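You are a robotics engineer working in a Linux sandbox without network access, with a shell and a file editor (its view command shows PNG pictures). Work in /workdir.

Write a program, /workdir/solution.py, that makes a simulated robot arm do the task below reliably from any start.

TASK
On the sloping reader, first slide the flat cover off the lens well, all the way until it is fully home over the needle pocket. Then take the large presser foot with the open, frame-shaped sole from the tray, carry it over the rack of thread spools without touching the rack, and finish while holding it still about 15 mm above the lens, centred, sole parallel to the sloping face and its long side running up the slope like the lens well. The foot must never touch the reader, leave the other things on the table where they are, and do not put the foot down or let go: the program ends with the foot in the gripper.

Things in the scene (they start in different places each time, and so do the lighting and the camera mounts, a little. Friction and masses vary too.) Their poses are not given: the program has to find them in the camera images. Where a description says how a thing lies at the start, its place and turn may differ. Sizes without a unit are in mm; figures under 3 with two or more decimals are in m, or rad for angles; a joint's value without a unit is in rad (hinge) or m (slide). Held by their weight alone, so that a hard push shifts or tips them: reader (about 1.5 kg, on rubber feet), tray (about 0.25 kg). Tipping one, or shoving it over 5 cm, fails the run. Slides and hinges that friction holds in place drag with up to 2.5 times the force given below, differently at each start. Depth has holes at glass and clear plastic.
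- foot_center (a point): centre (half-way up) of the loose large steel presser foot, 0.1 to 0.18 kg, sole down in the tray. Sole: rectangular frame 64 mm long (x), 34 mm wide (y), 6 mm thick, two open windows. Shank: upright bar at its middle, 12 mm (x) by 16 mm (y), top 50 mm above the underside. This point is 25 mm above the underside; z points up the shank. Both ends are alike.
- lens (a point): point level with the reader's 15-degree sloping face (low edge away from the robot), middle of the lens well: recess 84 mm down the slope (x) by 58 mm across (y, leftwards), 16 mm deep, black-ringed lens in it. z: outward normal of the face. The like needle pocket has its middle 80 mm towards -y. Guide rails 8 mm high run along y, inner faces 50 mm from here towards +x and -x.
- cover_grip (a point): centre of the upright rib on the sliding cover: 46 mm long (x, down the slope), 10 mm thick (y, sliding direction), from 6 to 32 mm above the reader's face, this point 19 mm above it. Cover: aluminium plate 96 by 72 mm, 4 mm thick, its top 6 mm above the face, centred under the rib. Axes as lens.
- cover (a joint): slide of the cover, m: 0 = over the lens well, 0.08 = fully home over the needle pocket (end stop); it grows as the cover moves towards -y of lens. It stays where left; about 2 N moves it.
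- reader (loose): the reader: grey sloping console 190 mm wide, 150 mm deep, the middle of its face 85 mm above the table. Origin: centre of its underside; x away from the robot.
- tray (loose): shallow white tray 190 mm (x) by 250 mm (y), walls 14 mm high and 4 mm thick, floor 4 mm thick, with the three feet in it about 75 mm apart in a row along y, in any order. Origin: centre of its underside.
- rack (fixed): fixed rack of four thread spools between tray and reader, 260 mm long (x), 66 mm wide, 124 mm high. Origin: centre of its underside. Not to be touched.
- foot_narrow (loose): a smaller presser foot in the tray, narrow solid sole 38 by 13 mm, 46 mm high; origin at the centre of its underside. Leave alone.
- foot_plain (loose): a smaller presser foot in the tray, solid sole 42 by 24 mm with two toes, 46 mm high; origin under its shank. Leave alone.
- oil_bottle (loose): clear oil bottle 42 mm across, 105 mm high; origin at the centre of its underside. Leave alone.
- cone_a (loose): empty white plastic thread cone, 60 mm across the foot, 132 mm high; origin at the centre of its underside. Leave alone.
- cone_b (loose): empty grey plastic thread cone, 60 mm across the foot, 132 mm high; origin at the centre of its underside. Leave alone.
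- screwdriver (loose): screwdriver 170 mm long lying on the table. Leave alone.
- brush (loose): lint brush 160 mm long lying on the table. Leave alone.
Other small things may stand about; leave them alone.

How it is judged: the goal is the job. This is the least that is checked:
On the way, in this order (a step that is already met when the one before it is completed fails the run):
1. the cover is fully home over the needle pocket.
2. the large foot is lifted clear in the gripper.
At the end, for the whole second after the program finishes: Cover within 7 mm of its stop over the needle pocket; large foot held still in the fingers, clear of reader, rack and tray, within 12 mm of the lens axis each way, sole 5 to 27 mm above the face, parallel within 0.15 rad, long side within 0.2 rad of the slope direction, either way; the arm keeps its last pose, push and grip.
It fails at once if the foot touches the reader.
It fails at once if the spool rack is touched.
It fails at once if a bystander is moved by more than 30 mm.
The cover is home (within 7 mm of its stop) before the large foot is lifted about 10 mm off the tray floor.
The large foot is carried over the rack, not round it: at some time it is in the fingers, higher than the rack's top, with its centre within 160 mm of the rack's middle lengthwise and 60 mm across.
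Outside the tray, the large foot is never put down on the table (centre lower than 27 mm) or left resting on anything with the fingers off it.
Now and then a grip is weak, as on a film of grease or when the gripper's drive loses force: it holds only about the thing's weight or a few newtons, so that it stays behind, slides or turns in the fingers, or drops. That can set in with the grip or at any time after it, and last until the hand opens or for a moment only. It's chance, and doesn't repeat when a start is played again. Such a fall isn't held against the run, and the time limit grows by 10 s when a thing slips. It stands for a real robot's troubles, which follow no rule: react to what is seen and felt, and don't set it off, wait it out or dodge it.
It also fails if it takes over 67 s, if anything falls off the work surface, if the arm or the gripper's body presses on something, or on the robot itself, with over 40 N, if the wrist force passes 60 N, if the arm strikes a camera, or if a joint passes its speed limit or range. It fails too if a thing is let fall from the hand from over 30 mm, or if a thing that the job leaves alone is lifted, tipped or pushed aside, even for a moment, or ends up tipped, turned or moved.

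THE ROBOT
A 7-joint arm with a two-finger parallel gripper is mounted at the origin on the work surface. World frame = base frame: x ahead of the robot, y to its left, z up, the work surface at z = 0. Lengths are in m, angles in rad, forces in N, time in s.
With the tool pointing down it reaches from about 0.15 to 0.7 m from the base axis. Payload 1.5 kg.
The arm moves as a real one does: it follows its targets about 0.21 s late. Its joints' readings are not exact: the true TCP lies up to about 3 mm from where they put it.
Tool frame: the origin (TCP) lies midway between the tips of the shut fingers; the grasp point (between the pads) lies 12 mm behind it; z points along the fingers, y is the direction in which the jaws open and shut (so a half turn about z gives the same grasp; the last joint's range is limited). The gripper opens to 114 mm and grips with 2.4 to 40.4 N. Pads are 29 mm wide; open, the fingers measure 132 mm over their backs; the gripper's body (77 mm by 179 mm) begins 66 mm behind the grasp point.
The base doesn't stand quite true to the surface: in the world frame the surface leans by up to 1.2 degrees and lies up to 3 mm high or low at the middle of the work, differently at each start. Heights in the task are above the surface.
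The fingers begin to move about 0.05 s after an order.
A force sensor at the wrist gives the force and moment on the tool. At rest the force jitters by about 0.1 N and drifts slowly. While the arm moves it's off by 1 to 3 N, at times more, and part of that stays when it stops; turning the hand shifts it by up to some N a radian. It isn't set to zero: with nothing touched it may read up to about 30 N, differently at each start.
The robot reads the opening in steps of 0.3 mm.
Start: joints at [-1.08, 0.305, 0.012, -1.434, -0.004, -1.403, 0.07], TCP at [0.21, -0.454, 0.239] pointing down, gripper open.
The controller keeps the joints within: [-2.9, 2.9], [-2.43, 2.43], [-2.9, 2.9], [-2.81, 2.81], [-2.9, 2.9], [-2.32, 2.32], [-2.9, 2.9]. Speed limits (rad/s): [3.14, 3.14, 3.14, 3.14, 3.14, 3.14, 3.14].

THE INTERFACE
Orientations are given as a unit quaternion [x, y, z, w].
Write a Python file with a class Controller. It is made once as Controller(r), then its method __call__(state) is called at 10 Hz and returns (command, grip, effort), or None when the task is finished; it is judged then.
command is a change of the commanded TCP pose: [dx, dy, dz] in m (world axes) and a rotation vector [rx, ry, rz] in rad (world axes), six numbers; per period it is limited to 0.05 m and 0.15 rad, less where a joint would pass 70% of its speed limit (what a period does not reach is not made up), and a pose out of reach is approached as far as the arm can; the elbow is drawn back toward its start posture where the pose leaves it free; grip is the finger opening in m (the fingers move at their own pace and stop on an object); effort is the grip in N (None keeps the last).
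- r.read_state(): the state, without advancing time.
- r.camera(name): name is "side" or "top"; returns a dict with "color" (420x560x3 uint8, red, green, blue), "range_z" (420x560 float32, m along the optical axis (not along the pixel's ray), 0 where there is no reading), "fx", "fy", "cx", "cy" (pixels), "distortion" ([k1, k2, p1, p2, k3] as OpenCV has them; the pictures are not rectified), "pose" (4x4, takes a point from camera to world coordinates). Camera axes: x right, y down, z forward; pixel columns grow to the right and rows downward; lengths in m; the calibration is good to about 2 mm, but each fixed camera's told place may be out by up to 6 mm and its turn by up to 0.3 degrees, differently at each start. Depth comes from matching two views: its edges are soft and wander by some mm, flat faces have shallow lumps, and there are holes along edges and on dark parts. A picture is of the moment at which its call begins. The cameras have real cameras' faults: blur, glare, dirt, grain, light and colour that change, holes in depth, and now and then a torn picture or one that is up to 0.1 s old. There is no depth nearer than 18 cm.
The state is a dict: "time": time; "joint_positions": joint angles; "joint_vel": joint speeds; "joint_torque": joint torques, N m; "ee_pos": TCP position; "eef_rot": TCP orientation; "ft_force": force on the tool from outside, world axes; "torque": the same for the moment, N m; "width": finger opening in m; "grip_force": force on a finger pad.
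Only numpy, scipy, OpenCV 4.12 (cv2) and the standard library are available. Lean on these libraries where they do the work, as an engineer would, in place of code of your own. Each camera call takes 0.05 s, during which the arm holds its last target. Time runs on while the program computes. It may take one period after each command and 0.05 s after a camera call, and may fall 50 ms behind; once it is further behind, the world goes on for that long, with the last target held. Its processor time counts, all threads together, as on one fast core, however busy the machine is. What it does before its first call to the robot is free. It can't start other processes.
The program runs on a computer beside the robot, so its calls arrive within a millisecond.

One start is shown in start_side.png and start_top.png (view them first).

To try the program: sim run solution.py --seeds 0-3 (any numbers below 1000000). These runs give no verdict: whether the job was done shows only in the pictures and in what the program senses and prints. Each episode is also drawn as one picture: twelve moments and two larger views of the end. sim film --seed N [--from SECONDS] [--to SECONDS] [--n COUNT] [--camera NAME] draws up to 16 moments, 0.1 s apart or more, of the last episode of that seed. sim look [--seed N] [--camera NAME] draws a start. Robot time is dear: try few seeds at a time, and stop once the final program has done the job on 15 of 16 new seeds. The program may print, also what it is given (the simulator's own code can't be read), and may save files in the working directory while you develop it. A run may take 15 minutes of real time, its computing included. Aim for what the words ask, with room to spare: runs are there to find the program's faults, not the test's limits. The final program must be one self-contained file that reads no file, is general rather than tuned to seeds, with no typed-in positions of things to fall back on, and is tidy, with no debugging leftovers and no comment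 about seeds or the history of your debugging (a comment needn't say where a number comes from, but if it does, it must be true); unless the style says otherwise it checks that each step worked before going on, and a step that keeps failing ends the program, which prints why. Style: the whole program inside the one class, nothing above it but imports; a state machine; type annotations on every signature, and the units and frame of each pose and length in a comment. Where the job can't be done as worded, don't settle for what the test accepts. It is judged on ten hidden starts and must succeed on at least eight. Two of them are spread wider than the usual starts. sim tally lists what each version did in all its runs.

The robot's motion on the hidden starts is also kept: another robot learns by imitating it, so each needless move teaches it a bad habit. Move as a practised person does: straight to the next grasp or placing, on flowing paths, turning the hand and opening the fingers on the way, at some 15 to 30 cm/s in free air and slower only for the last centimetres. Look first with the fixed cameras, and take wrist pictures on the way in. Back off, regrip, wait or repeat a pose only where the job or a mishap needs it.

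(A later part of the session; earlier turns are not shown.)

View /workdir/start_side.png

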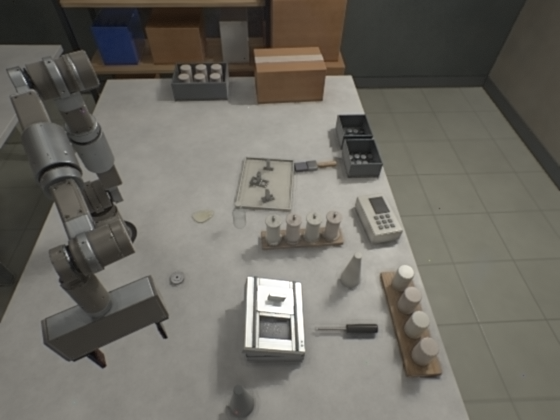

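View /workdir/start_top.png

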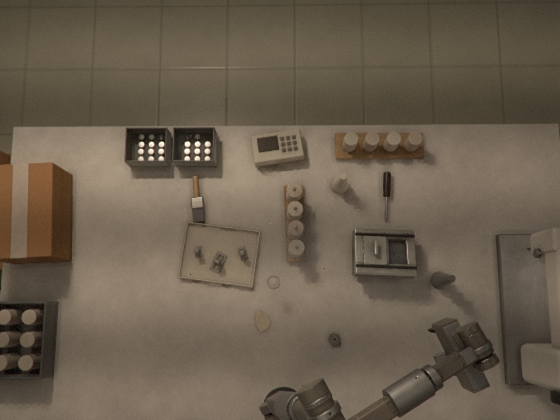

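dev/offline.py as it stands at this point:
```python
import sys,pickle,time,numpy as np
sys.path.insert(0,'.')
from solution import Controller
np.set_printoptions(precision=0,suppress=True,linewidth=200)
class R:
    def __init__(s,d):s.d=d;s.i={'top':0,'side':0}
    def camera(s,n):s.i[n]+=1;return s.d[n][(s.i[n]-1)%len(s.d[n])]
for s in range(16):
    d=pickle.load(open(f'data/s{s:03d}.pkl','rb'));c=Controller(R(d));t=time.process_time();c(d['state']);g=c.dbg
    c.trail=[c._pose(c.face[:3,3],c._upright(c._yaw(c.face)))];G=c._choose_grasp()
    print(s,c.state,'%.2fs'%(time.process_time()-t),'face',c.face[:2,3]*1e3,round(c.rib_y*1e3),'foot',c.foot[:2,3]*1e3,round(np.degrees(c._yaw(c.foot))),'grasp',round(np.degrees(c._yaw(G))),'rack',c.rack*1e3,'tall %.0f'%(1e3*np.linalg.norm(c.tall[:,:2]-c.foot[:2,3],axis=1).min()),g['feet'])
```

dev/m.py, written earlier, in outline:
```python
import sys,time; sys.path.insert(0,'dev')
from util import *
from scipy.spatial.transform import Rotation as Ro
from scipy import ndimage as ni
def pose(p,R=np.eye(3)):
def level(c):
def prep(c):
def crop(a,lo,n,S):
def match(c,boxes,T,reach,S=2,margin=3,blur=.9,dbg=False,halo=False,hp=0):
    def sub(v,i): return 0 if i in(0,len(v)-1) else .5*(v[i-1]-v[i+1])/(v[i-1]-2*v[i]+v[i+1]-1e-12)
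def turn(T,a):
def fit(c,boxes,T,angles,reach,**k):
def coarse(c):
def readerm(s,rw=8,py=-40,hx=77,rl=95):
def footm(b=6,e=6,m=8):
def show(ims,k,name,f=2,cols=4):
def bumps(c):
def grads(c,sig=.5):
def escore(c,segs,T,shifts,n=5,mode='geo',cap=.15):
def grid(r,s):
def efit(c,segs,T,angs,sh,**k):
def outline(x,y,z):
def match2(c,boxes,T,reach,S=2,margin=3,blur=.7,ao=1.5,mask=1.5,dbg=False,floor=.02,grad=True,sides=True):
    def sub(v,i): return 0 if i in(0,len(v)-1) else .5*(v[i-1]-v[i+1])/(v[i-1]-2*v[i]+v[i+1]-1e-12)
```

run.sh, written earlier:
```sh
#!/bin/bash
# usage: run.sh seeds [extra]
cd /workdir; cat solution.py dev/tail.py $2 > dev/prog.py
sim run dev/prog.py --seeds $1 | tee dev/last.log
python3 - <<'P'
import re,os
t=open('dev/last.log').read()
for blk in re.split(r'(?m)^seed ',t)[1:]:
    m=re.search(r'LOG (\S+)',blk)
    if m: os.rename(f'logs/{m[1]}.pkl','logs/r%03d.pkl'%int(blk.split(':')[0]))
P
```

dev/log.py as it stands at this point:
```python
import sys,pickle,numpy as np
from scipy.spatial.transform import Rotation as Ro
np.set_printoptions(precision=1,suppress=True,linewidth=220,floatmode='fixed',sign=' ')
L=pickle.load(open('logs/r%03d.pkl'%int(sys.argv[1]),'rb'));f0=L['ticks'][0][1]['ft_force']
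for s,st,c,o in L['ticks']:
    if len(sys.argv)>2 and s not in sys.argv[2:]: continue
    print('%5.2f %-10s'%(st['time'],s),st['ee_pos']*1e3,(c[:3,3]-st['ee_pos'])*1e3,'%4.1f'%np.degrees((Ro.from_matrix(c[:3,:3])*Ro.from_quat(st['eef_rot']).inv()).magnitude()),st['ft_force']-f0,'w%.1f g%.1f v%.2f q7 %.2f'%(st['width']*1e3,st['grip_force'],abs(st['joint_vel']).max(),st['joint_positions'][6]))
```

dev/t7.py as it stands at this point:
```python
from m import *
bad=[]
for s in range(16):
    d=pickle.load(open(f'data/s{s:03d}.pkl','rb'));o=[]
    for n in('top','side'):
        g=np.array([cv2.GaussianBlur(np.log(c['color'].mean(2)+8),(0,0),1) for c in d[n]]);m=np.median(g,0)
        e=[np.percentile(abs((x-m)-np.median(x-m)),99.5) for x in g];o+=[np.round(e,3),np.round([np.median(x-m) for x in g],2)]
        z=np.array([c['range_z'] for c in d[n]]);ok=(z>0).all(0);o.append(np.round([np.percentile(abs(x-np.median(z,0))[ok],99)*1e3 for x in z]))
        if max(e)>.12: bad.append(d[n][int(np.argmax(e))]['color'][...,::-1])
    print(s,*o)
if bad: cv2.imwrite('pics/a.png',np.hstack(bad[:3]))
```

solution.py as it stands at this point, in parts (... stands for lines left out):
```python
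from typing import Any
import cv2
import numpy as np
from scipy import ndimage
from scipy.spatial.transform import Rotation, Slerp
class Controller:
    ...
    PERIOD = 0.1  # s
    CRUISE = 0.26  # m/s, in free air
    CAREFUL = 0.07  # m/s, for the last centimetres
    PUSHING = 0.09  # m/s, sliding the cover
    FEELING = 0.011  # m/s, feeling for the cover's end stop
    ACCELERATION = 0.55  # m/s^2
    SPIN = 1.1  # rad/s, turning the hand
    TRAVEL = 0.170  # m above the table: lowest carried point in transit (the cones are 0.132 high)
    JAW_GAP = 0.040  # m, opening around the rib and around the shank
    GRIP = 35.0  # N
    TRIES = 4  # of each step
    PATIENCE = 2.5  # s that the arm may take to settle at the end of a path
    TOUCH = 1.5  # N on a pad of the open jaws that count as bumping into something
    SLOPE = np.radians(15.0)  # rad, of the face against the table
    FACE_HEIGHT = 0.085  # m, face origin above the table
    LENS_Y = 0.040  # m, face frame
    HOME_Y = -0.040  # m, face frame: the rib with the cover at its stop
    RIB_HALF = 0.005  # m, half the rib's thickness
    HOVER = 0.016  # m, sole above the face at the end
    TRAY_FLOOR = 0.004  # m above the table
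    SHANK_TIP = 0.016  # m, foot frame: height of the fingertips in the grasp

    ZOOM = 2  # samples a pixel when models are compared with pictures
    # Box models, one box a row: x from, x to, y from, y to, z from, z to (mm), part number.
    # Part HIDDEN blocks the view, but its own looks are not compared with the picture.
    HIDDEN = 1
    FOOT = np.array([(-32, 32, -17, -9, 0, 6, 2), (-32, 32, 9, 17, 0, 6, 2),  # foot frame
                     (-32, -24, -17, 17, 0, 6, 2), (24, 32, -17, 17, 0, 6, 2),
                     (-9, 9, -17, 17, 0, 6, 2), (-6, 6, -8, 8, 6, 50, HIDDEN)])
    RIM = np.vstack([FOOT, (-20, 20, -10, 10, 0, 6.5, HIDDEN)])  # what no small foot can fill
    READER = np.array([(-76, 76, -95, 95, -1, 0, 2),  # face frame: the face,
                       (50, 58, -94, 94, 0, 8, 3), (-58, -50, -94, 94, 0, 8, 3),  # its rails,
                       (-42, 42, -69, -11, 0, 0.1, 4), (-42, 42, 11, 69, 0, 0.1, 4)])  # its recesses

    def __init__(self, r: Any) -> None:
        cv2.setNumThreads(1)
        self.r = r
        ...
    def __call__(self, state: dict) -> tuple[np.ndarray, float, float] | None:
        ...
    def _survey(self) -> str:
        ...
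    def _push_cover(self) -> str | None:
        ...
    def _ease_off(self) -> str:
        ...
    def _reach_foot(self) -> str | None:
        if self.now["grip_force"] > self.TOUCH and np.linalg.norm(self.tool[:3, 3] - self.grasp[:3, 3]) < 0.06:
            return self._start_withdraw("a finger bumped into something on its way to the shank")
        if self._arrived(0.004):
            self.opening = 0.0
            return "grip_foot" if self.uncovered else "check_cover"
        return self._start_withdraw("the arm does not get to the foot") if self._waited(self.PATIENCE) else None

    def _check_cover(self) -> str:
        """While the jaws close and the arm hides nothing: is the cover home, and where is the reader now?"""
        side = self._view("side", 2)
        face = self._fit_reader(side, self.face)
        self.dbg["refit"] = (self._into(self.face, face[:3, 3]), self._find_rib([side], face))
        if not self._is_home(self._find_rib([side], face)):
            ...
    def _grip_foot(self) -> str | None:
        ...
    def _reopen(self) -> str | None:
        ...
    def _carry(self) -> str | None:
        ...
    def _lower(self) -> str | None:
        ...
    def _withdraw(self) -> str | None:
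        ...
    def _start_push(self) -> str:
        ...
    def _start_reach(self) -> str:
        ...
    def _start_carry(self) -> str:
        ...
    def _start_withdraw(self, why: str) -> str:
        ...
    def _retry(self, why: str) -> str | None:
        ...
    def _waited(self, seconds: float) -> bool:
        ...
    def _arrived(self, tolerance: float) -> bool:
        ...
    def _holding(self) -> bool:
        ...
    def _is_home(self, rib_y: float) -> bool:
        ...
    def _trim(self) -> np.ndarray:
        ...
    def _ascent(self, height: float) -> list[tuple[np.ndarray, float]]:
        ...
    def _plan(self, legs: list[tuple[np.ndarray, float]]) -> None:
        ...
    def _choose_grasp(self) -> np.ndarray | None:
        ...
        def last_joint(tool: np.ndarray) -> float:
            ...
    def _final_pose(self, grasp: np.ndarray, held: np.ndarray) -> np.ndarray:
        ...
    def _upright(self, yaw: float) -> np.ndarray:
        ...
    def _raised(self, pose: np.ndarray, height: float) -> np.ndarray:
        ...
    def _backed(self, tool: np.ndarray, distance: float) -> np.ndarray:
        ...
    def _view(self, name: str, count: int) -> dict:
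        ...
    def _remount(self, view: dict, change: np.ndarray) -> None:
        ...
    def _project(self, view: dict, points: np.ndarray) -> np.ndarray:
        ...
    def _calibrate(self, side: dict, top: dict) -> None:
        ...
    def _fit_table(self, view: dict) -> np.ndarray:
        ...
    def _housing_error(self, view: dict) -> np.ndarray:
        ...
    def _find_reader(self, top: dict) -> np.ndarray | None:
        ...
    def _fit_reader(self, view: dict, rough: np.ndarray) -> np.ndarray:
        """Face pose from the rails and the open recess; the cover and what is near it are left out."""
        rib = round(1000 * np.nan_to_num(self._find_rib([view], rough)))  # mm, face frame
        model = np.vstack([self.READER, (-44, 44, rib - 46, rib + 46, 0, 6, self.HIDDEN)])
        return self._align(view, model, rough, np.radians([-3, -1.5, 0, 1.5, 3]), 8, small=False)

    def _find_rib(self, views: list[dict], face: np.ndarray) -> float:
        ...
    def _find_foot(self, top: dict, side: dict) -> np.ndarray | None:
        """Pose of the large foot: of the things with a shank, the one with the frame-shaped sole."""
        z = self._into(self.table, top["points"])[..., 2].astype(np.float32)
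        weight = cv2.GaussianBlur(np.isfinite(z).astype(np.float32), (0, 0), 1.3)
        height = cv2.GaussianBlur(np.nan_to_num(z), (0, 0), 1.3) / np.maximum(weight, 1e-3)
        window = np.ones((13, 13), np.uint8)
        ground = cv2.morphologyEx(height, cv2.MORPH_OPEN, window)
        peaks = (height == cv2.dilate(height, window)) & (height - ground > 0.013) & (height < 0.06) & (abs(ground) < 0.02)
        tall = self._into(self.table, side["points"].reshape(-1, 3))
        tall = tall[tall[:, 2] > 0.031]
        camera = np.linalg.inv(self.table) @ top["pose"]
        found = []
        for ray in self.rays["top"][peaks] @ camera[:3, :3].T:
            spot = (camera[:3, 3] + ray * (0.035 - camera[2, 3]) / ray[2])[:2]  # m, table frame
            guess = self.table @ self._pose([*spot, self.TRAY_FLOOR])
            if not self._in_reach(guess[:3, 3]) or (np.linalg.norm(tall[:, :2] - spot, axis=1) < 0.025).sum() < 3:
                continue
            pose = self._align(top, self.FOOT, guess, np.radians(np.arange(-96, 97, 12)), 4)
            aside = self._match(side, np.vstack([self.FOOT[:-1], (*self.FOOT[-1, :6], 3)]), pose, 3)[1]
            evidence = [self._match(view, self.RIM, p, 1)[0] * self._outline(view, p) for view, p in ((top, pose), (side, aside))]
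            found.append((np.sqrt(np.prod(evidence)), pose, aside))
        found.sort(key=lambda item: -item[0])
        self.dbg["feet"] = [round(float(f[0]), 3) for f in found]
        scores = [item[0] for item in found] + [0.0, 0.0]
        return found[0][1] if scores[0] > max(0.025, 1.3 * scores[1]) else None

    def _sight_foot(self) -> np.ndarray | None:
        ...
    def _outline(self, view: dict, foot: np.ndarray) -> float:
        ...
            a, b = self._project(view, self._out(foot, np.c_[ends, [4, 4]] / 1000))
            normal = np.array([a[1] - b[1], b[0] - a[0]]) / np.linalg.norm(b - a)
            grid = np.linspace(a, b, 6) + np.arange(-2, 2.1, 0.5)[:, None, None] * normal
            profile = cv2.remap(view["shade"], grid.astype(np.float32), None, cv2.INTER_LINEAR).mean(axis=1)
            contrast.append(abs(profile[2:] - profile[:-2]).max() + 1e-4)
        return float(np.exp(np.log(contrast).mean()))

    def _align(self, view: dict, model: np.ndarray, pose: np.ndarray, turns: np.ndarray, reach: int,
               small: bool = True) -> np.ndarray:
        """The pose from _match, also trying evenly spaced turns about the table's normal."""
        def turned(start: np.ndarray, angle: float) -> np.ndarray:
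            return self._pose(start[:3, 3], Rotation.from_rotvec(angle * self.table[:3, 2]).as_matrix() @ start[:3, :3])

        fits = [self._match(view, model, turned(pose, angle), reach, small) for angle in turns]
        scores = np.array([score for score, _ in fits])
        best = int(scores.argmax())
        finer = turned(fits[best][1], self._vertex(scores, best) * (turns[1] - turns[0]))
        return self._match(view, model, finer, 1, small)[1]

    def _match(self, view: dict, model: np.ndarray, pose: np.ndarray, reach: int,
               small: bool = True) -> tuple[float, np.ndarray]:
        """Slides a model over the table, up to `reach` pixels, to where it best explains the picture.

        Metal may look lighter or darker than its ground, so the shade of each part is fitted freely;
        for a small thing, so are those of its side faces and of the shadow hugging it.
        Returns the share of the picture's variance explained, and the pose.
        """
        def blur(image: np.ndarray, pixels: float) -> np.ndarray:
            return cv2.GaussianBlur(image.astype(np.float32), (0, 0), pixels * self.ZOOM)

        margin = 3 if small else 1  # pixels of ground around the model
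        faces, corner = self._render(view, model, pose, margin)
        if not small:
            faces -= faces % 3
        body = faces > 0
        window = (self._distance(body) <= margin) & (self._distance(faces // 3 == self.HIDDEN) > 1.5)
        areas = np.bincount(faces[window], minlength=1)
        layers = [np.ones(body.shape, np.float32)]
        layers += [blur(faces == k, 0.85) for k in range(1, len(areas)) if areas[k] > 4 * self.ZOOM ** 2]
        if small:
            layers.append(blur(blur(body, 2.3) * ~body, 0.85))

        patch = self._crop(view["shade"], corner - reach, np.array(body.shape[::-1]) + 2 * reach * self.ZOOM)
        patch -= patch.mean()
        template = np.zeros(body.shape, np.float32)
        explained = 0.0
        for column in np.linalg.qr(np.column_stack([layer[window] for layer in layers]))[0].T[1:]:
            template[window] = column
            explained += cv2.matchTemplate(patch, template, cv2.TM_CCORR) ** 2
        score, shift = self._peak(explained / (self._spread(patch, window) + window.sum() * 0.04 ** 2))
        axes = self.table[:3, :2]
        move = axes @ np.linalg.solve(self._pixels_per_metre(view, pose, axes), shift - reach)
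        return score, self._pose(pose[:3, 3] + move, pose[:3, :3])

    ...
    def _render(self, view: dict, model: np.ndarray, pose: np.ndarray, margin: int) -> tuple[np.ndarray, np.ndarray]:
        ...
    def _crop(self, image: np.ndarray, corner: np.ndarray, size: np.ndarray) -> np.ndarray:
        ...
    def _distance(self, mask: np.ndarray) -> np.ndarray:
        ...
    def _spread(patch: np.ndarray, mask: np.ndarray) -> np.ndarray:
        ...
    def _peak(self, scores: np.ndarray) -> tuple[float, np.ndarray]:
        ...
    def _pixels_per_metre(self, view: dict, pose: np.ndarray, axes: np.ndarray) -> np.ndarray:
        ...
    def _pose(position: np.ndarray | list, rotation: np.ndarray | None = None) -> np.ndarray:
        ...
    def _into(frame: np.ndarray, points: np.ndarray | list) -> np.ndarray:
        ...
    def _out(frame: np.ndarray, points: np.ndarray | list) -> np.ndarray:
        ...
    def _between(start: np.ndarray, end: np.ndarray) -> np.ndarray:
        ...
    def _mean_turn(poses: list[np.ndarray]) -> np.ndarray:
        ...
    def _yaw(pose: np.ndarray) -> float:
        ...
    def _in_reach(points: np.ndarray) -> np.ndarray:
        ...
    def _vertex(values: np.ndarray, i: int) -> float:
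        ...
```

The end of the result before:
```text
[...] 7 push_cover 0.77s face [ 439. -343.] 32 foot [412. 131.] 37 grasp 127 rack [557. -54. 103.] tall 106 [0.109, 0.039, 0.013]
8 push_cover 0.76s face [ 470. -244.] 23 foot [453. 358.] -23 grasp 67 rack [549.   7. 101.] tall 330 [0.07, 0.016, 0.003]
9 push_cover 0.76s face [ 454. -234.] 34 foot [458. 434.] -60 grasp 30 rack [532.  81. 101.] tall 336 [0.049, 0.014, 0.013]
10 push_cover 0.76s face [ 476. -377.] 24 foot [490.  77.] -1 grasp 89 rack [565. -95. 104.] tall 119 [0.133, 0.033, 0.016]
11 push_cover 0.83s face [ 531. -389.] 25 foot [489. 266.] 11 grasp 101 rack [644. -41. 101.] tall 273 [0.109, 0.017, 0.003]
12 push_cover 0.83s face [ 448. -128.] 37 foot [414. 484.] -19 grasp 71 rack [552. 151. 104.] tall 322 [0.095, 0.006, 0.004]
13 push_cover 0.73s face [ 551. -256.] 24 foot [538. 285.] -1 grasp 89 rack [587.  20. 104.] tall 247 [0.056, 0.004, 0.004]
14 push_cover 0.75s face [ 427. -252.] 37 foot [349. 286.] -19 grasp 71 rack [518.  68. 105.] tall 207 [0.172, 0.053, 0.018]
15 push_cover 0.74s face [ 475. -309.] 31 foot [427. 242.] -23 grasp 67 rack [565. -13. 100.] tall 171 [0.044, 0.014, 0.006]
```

```bash
cd /workdir; python3 - <<'E'
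s=open('solution.py').read()
def cut(a,b,new):
    global s
    i=s.index(a);j=s.index(b,i);s=s[:i]+new+s[j:]
cut("    def _align(","    def _match(",'''    def _align(self, looks: list[tuple[dict, np.ndarray]], pose: np.ndarray, turns: np.ndarray, reach: int,
               small: bool = True) -> list[np.ndarray]:
        """Poses from _match, one for each (view, model), at the turn about the table's normal that suits all best."""
        def turned(start: np.ndarray, angle: float) -> np.ndarray:
            return self._pose(start[:3, 3], Rotation.from_rotvec(angle * self.table[:3, 2]).as_matrix() @ start[:3, :3])

        fits = [[self._match(*look, turned(pose, angle), reach, small) for look in looks] for angle in turns]
        scores = np.array([sum(score for score, _ in fit) for fit in fits])
        best = int(scores.argmax())
        extra = self._vertex(scores, best) * (turns[1] - turns[0])
        return [self._match(*look, turned(found, extra), 1, small)[1] for look, (_, found) in zip(looks, fits[best])]

''')
s=s.replace("self._align(view, model, rough, np.radians([-3, -1.5, 0, 1.5, 3]), 8, small=False)","self._align([(view, model)], rough, np.radians([-3, -1.5, 0, 1.5, 3]), 8, small=False)[0]")
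cut("            pose = self._align(top, self.FOOT","            evidence =",'''            pose, aside = self._align([(top, self.SOLE), (side, self.FOOT)], guess, np.radians(np.arange(-100, 101, 10)), 4)
''')
cut("    FOOT = np.array(","    READER = np",'''    FRAME = np.array([(-32, 32, -17, -9, 0, 6, 2), (-32, 32, 9, 17, 0, 6, 2),  # foot frame: the sole's bars
                      (-32, -24, -17, 17, 0, 6, 2), (24, 32, -17, 17, 0, 6, 2), (-9, 9, -17, 17, 0, 6, 2)])
    FOOT = np.vstack([FRAME, (-6, 6, -8, 8, 6, 50, 3)])  # with the shank
    SOLE = np.vstack([FRAME, (-6, 6, -8, 8, 6, 50, HIDDEN)])  # from above, where the shank is only a speck
    RIM = np.vstack([SOLE, (-20, 20, -10, 10, 0, 6.5, HIDDEN)])  # the part that no small foot can fill
''')
s=s.replace("found.append((np.sqrt(np.prod(evidence)), pose, aside))","found.append((np.sqrt(np.prod(evidence)), pose))")
open('solution.py','w').write(s)
E
OMP_NUM_THREADS=1 python3 dev/offline.py
```

```text
0 push_cover 1.09s face [ 450. -193.] 25 foot [410. 457.] -23 grasp 67 rack [535.  84. 107.] tall 362 [0.065, 0.013, 0.008]
1 push_cover 0.83s face [ 430. -387.] 27 foot [427. 137.] -11 grasp 79 rack [556. -63. 104.] tall 104 [0.118, 0.028, 0.009]
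2 push_cover 0.82s face [ 409. -243.] 26 foot [428. 407.] -10 grasp 80 rack [552.  89. 106.] tall 303 [0.078, 0.008, 0.004]
3 push_cover 0.99s face [ 479. -305.] 36 foot [489. 209.] 1 grasp 91 rack [568.  11. 102.] tall 180 [0.128, 0.026, 0.01]
4 push_cover 1.15s face [ 513. -232.] 25 foot [508. 317.] -88 grasp 2 rack [618.  18. 106.] tall 284 [0.159, 0.017, 0.013]
5 push_cover 1.21s face [ 440. -144.] 40 foot [384. 327.] -14 grasp 76 rack [496. 113. 106.] tall 201 [0.07, 0.017, 0.004]
6 push_cover 1.12s face [ 455. -350.] 19 foot [427. 231.] -14 grasp 76 rack [506. -30. 107.] tall 167 [0.141, 0.015, 0.013]
7 push_cover 1.13s face [ 439. -343.] 32 foot [412. 131.] 40 grasp 130 rack [557. -54. 103.] tall 106 [0.111, 0.043, 0.017]
8 push_cover 1.14s face [ 470. -244.] 23 foot [453. 357.] -25 grasp 65 rack [549.   7. 101.] tall 329 [0.07, 0.015, 0.006]
9 push_cover 1.18s face [ 454. -234.] 34 foot [458. 434.] -55 grasp 35 rack [532.  81. 101.] tall 336 [0.055, 0.012, 0.006]
10 push_cover 1.09s face [ 476. -377.] 24 foot [490.  77.] -1 grasp 89 rack [565. -95. 104.] tall 119 [0.133, 0.038, 0.015]
11 push_cover 1.09s face [ 531. -389.] 25 foot [489. 266.] 11 grasp 101 rack [644. -41. 101.] tall 273 [0.108, 0.017, 0.003]
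12 push_cover 0.92s face [ 448. -128.] 37 foot [414. 483.] -20 grasp 70 rack [552. 151. 104.] tall 322 [0.094, 0.007, 0.005]
13 push_cover 0.91s face [ 551. -256.] 24 foot [539. 285.] -3 grasp 87 rack [587.  20. 104.] tall 246 [0.061, 0.003, 0.003]
14 push_cover 0.94s face [ 427. -252.] 37 foot [349. 286.] -19 grasp 71 rack [518.  68. 105.] tall 207 [0.172, 0.056, 0.02]
15 push_cover 0.80s face [ 475. -309.] 31 foot [428. 238.] -3 grasp 87 rack [565. -13. 100.] tall 167 [0.067, 0.015, 0.006]
```

```bash
cd /workdir; dev/run.sh 7-8; dev/run.sh 12-15
cat > dev/ends.py <<'E'
import sys,pickle,numpy as np,cv2
sys.path.insert(0,'dev')
from m import *
ims=[]
for s in map(int,sys.argv[1:]):
    L=pickle.load(open('logs/r%03d.pkl'%s,'rb'));V=L['vars'];c=dict(L['end'][0]);c['pose']=V['mount']['side']@c['pose'];F=V['face']
    lo=proj(c,F[:3,3]+F[:3,1]*.02)-[45,50];im=cv2.warpAffine(c['color'][...,::-1].copy(),np.array([[.25,0,lo[0]],[0,.25,lo[1]]]),(360,360),flags=cv2.INTER_CUBIC|cv2.WARP_INVERSE_MAP)
    im=np.clip(im/np.median(im)*110,0,255).astype(np.uint8)
    for q in [(x,.04+y,.022) for x in(-.032,.032) for y in(-.017,.017)]:
        cv2.circle(im,tuple(((proj(c,F[:3,3]+F[:3,:3]@q)-lo)*4).round().astype(int)),2,(0,0,255),-1)
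    cv2.putText(im,str(s),(5,25),0,.8,(0,255,255),2);ims.append(im)
while len(ims)%4:ims.append(ims[0]*0)
cv2.imwrite('pics/a.png',np.vstack([np.hstack(ims[i:i+4]) for i in range(0,len(ims),4)]))
E
python3 dev/ends.py 7 8 12 13 14 15
```

View /workdir/pics/a.png

```text
seed 7: stopped at 22.87 s: the program stopped with an error, or used up its computing time (22.87 s, 0.57 s of it while the program computed)
  peaks (forces smoothed over 0.04 s; joint_speed as a share of its limit): {'wrist_N': 9.92, 'joint_speed': 0.21}
  printed:
    Traceback (most recent call last):
      File "/workdir/dev/prog.py", line 731, in __call__
        pickle.dump(s.L, open('/workdir/logs/%s.pkl' % tag, 'wb'))
        ~~~~~~~~~~~^^^^^^^^^^^^^^^^^^^^^^^^^^^^^^^^^^^^^^^^^^^^^^^
    OSError: [Errno 27] File too large
    [0.112, 0.039, 0.016] stop -43.5 3.2/2.5 refit [ 0.  -0.1] rib -42.8 nudge [10.6 -3.9  2.4] w 11.8 g 35.0
    final [-0.3  0.2 16.8] -2,-1(57) 0,11(42) -1,14(42) -7,15(34) 0,-1(37) -1,8(30) 0,1(31) -19,-24(33) -19,-25(41) -19,-26(46) 0,0(40) -6,15(36) -1,14(44) 0,14(42) -1,14(44) -1,14(41) -9,12(33) -19,-26(32) -19,-24(33) -1,14(35) -1,14(44) -2,10(42) -2,10(42) -2,14(42) -11,2(34) -11,4(31)
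seed 8: ran (16.83 s, 0.63 s of it while the program computed)
  peaks (forces smoothed over 0.04 s; joint_speed as a share of its limit): {'wrist_N': 8.38, 'joint_speed': 0.25}
  printed:
    [0.068, 0.016, 0.003] stop -40.4 2.8/2.1 refit [ 0.1 -0.5] rib -39.8 nudge [ 1.2 -2.2  0. ] w 11.8 g 35.0
    final [-2.7 -1.1 14.9] 0,2(45) -3,1(55) -1,3(47) 11,16(42) 8,16(32) 8,5(47) 11,8(44) -3,0(51) -2,2(53) -2,2(57) -2,2(59) -2,1(56) -2,2(51) -3,3(48) -3,0(52) -3,0(51) -3,2(44) -2,0(45) -3,1(42)
    LOG 29663_672618394 done 15.4
seed 7 drawn, picture: /workdir/pics/film_32_7.png
seed 8 drawn, picture: /workdir/pics/film_32_8.png
2 run
seed 12: ran (16.97 s, 0.62 s of it while the program computed)
  peaks (forces smoothed over 0.04 s; joint_speed as a share of its limit): {'wrist_N': 7.47, 'joint_speed': 0.2}
  printed:
    [0.096, 0.008, 0.005] stop -38.2 2.9/1.6 refit [ 0.  -0.5] rib -37.1 nudge [3.8 1.7 0. ] w 11.8 g 34.7
    final [-1.8  0.1 14.3] -15,9(31) 12,6(38) -4,-4(62) -4,-2(57) 12,20(45) -4,-3(41) -5,-2(41) -5,-1(43) -5,-1(41) -5,-1(40) -5,-1(39) -5,-1(37) -5,-1(38) -4,-1(35) -5,-1(40) -5,-1(39) -5,-1(45) -5,-1(39)
    LOG 4378_556482840 done 15.5
seed 13: ran (16.08 s, 0.63 s of it while the program computed)
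  peaks (forces smoothed over 0.04 s; joint_speed as a share of its limit): {'wrist_N': 4.87, 'joint_speed': 0.19}
  printed:
    [0.056, 0.003, 0.003] stop -39.3 1.7/1.2 refit [-0.1  0.7] rib -39.5 nudge [5.1 2.4 1.6] w 11.8 g 35.0
    final [-1.9 -0.1 16.2] 1,2(43) -10,-2(57) -7,-1(58) -6,-6(40) -7,-5(41) -6,-2(32) -7,-2(33) -6,-1(31) -7,-2(30)
    LOG 4381_244408894 done 14.6
seed 14: ran (15.51 s, 0.51 s of it while the program computed)
  peaks (forces smoothed over 0.04 s; joint_speed as a share of its limit): {'wrist_N': 8.19, 'joint_speed': 0.26}
  printed:
    [0.174, 0.059, 0.018] stop -39.0 2.6/2.2 refit [0.1 0.6] rib -39.3 nudge [ 0.2 -8.1  0. ] w 11.8 g 35.0
    final [ 2.1 -0.6 14.3] -3,3(38) -5,10(47) -4,14(45) -1,15(31) 2,7(34) 3,8(31) 3,9(31) -14,6(31)
    LOG 4379_193781831 done 14.1
seed 15: ran (16.4 s, 0.55 s of it while the program computed)
  peaks (forces smoothed over 0.04 s; joint_speed as a share of its limit): {'wrist_N': 8.94, 'joint_speed': 0.22}
  printed:
    [0.067, 0.016, 0.006] stop -37.5 3.0/2.5 refit [-0.1  0.3] rib -38.6 nudge [0. 0. 0.] w 11.8 g 35.0
    final [-1.3 -3.1  9.4] -2,-6(53) -1,-5(30)
    LOG 4380_186366528 done 14.9
seed 12 drawn, picture: /workdir/pics/film_36_12.png
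seed 13 drawn, picture: /workdir/pics/film_36_13.png
seed 14 drawn, picture: /workdir/pics/film_36_14.png
seed 15 drawn, picture: /workdir/pics/film_36_15.png
4 run
Traceback (most recent call last):
  File "/workdir/dev/ends.py", line 6, in <module>
    L=pickle.load(open('logs/r%03d.pkl'%s,'rb'));V=L['vars'];c=dict(L['end'][0]);c['pose']=V['mount']['side']@c['pose'];F=V['face']
                  ~~~~^^^^^^^^^^^^^^^^^^^^^^^^^
FileNotFoundError: [Errno 2] No such file or directory: 'logs/r007.pkl'
```

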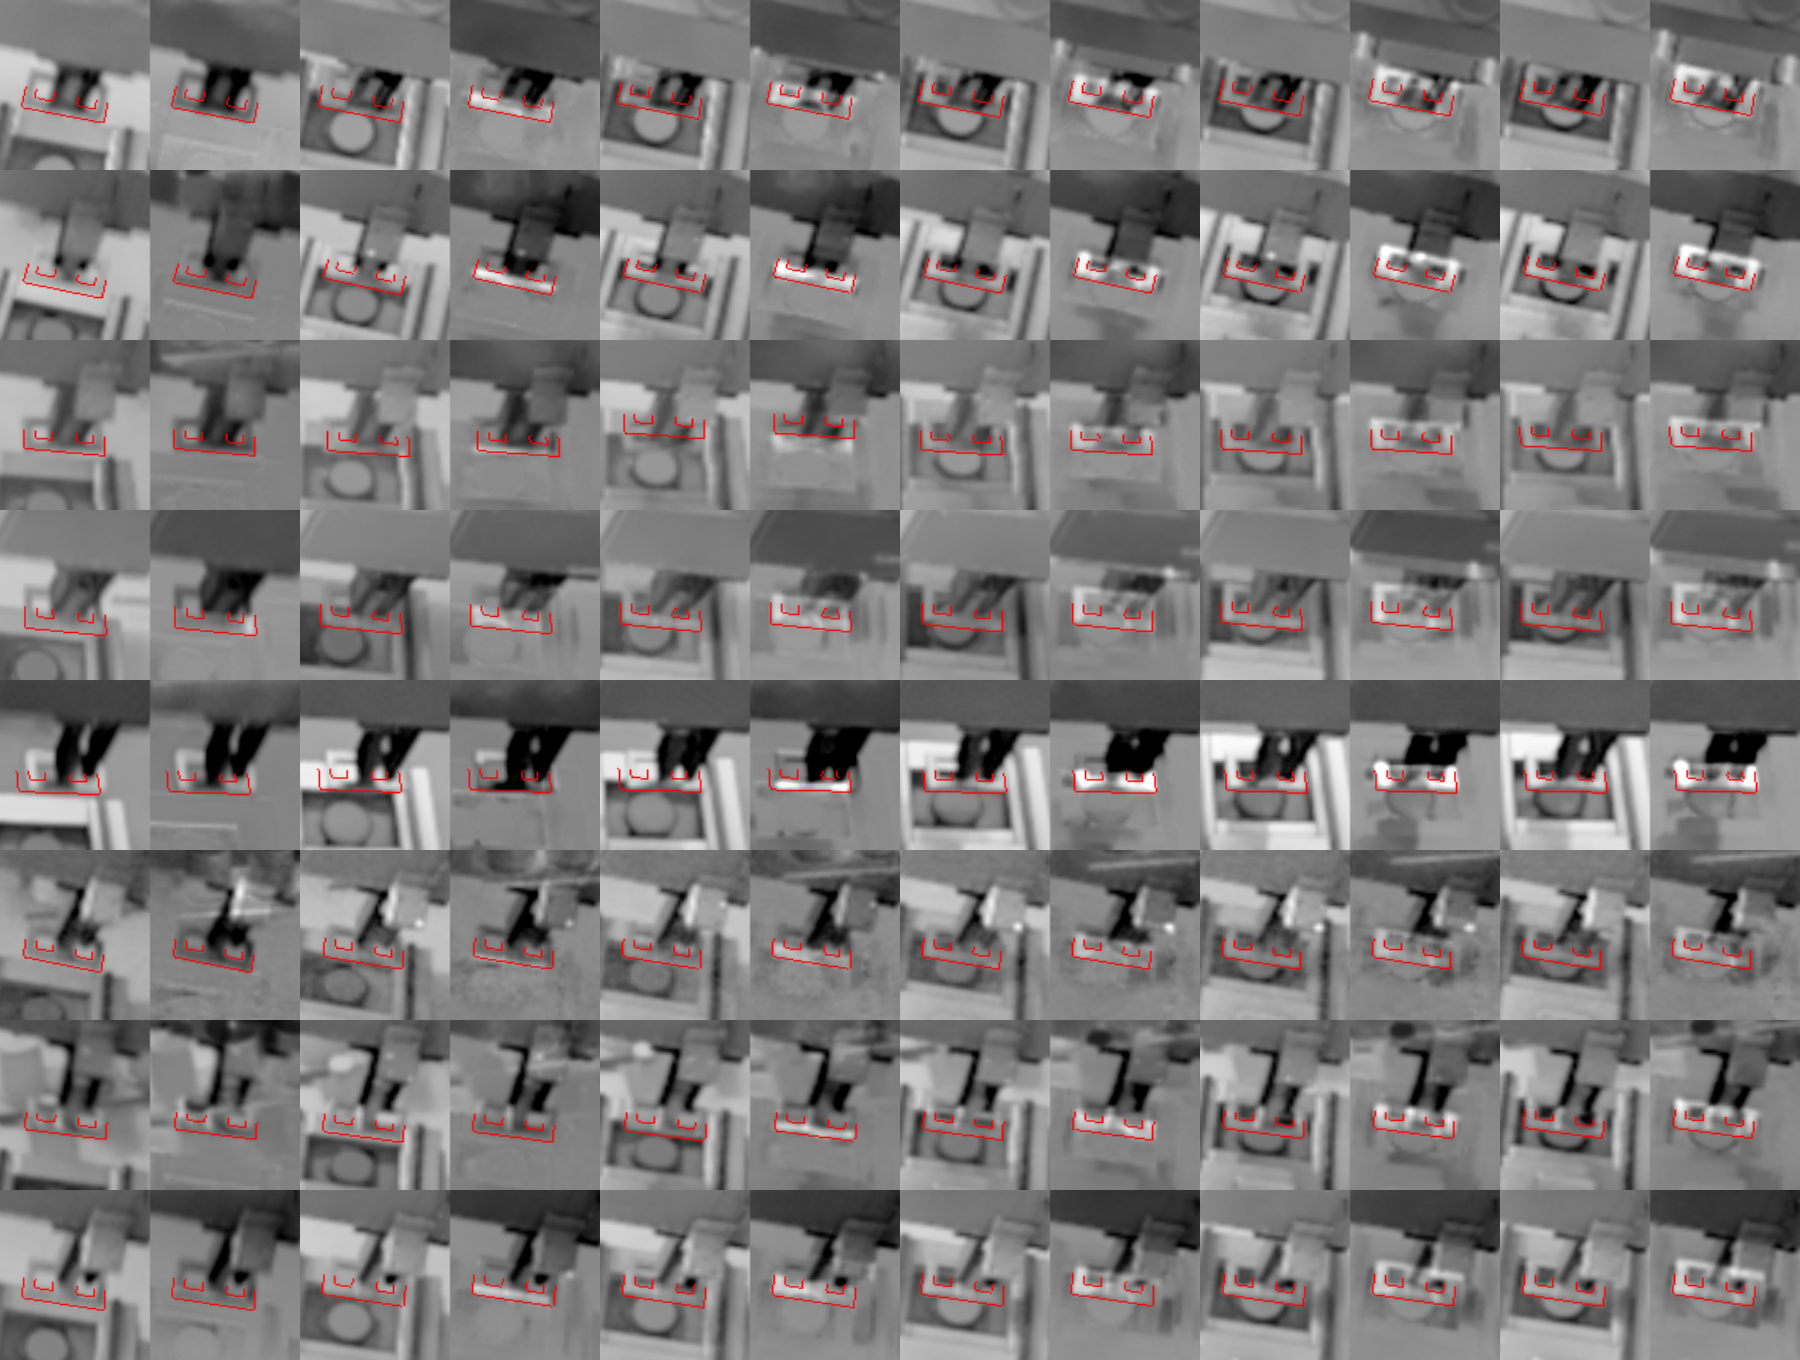

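```bash
cd /workdir; rm -f logs/[0-9]*; cat > dev/frames.py <<'E'
import sys,pickle,numpy as np,cv2
sys.path.insert(0,'.')
from solution import Controller
from scipy.spatial.transform import Rotation as Ro
class R:
    def camera(s,n):return s.c
def load(s):
    L=pickle.load(open('logs/r%03d.pkl'%s,'rb'));V=L['vars'];r=R();c=Controller(r)
    for k in('mount','table','face','held'):setattr(c,k,V[k])
    b=[x[3] for x in L['shots'] if x[0] in('check_cover','grip_foot')][:2];it=iter(b);r.camera=lambda n:next(it);c.uncovered=c._view('side',2);del r.camera
    fr=[]
    for nm,n,st,sh in L['shots']:
        if nm in('carry','hold','lower') and n=='side': fr.append((c._pose(st['ee_pos'],Ro.from_quat(st['eef_rot']).as_matrix()),sh))
    return c,r,fr
if __name__=='__main__':
  rows=[]
  for s in map(int,sys.argv[1:]):
    c,r,fr=load(s);row=[]
    for T,r.c in [fr[0],fr[3],fr[6],fr[-1]]:
        v=c._view('side',1);F=T@c.held;lo=c._project(v,F[:3,3])[0]-28
        I=c._crop(v['shade'],lo,(112,112));D=I-c._crop(c.uncovered['shade'],lo,(112,112))
        for A in(I,D):
            im=cv2.cvtColor(cv2.resize(np.clip(128+130*(A-np.median(A)),0,255).astype(np.uint8),None,fx=2,fy=2),8)
            for q in c._project(v,c._out(F,[(x,y,.003) for x in(-.032,.032) for y in(-.017,.017)])):cv2.circle(im,tuple(((q-lo)*4).round().astype(int)),1,(0,0,255),-1)
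            row.append(im)
    cv2.putText(row[0],str(s),(5,25),0,.8,(0,255,255),2);rows.append(np.hstack(row))
  cv2.imwrite('pics/a.png',np.vstack(rows))
E
python3 dev/frames.py 8 12 13 14 15; sim film --seed 7 --from 12 --to 22 --n 8 --camera side
```

View /workdir/pics/a.png

View /workdir/pics/film_32_7.png

```text
picture: /workdir/pics/part_0_7.png
```

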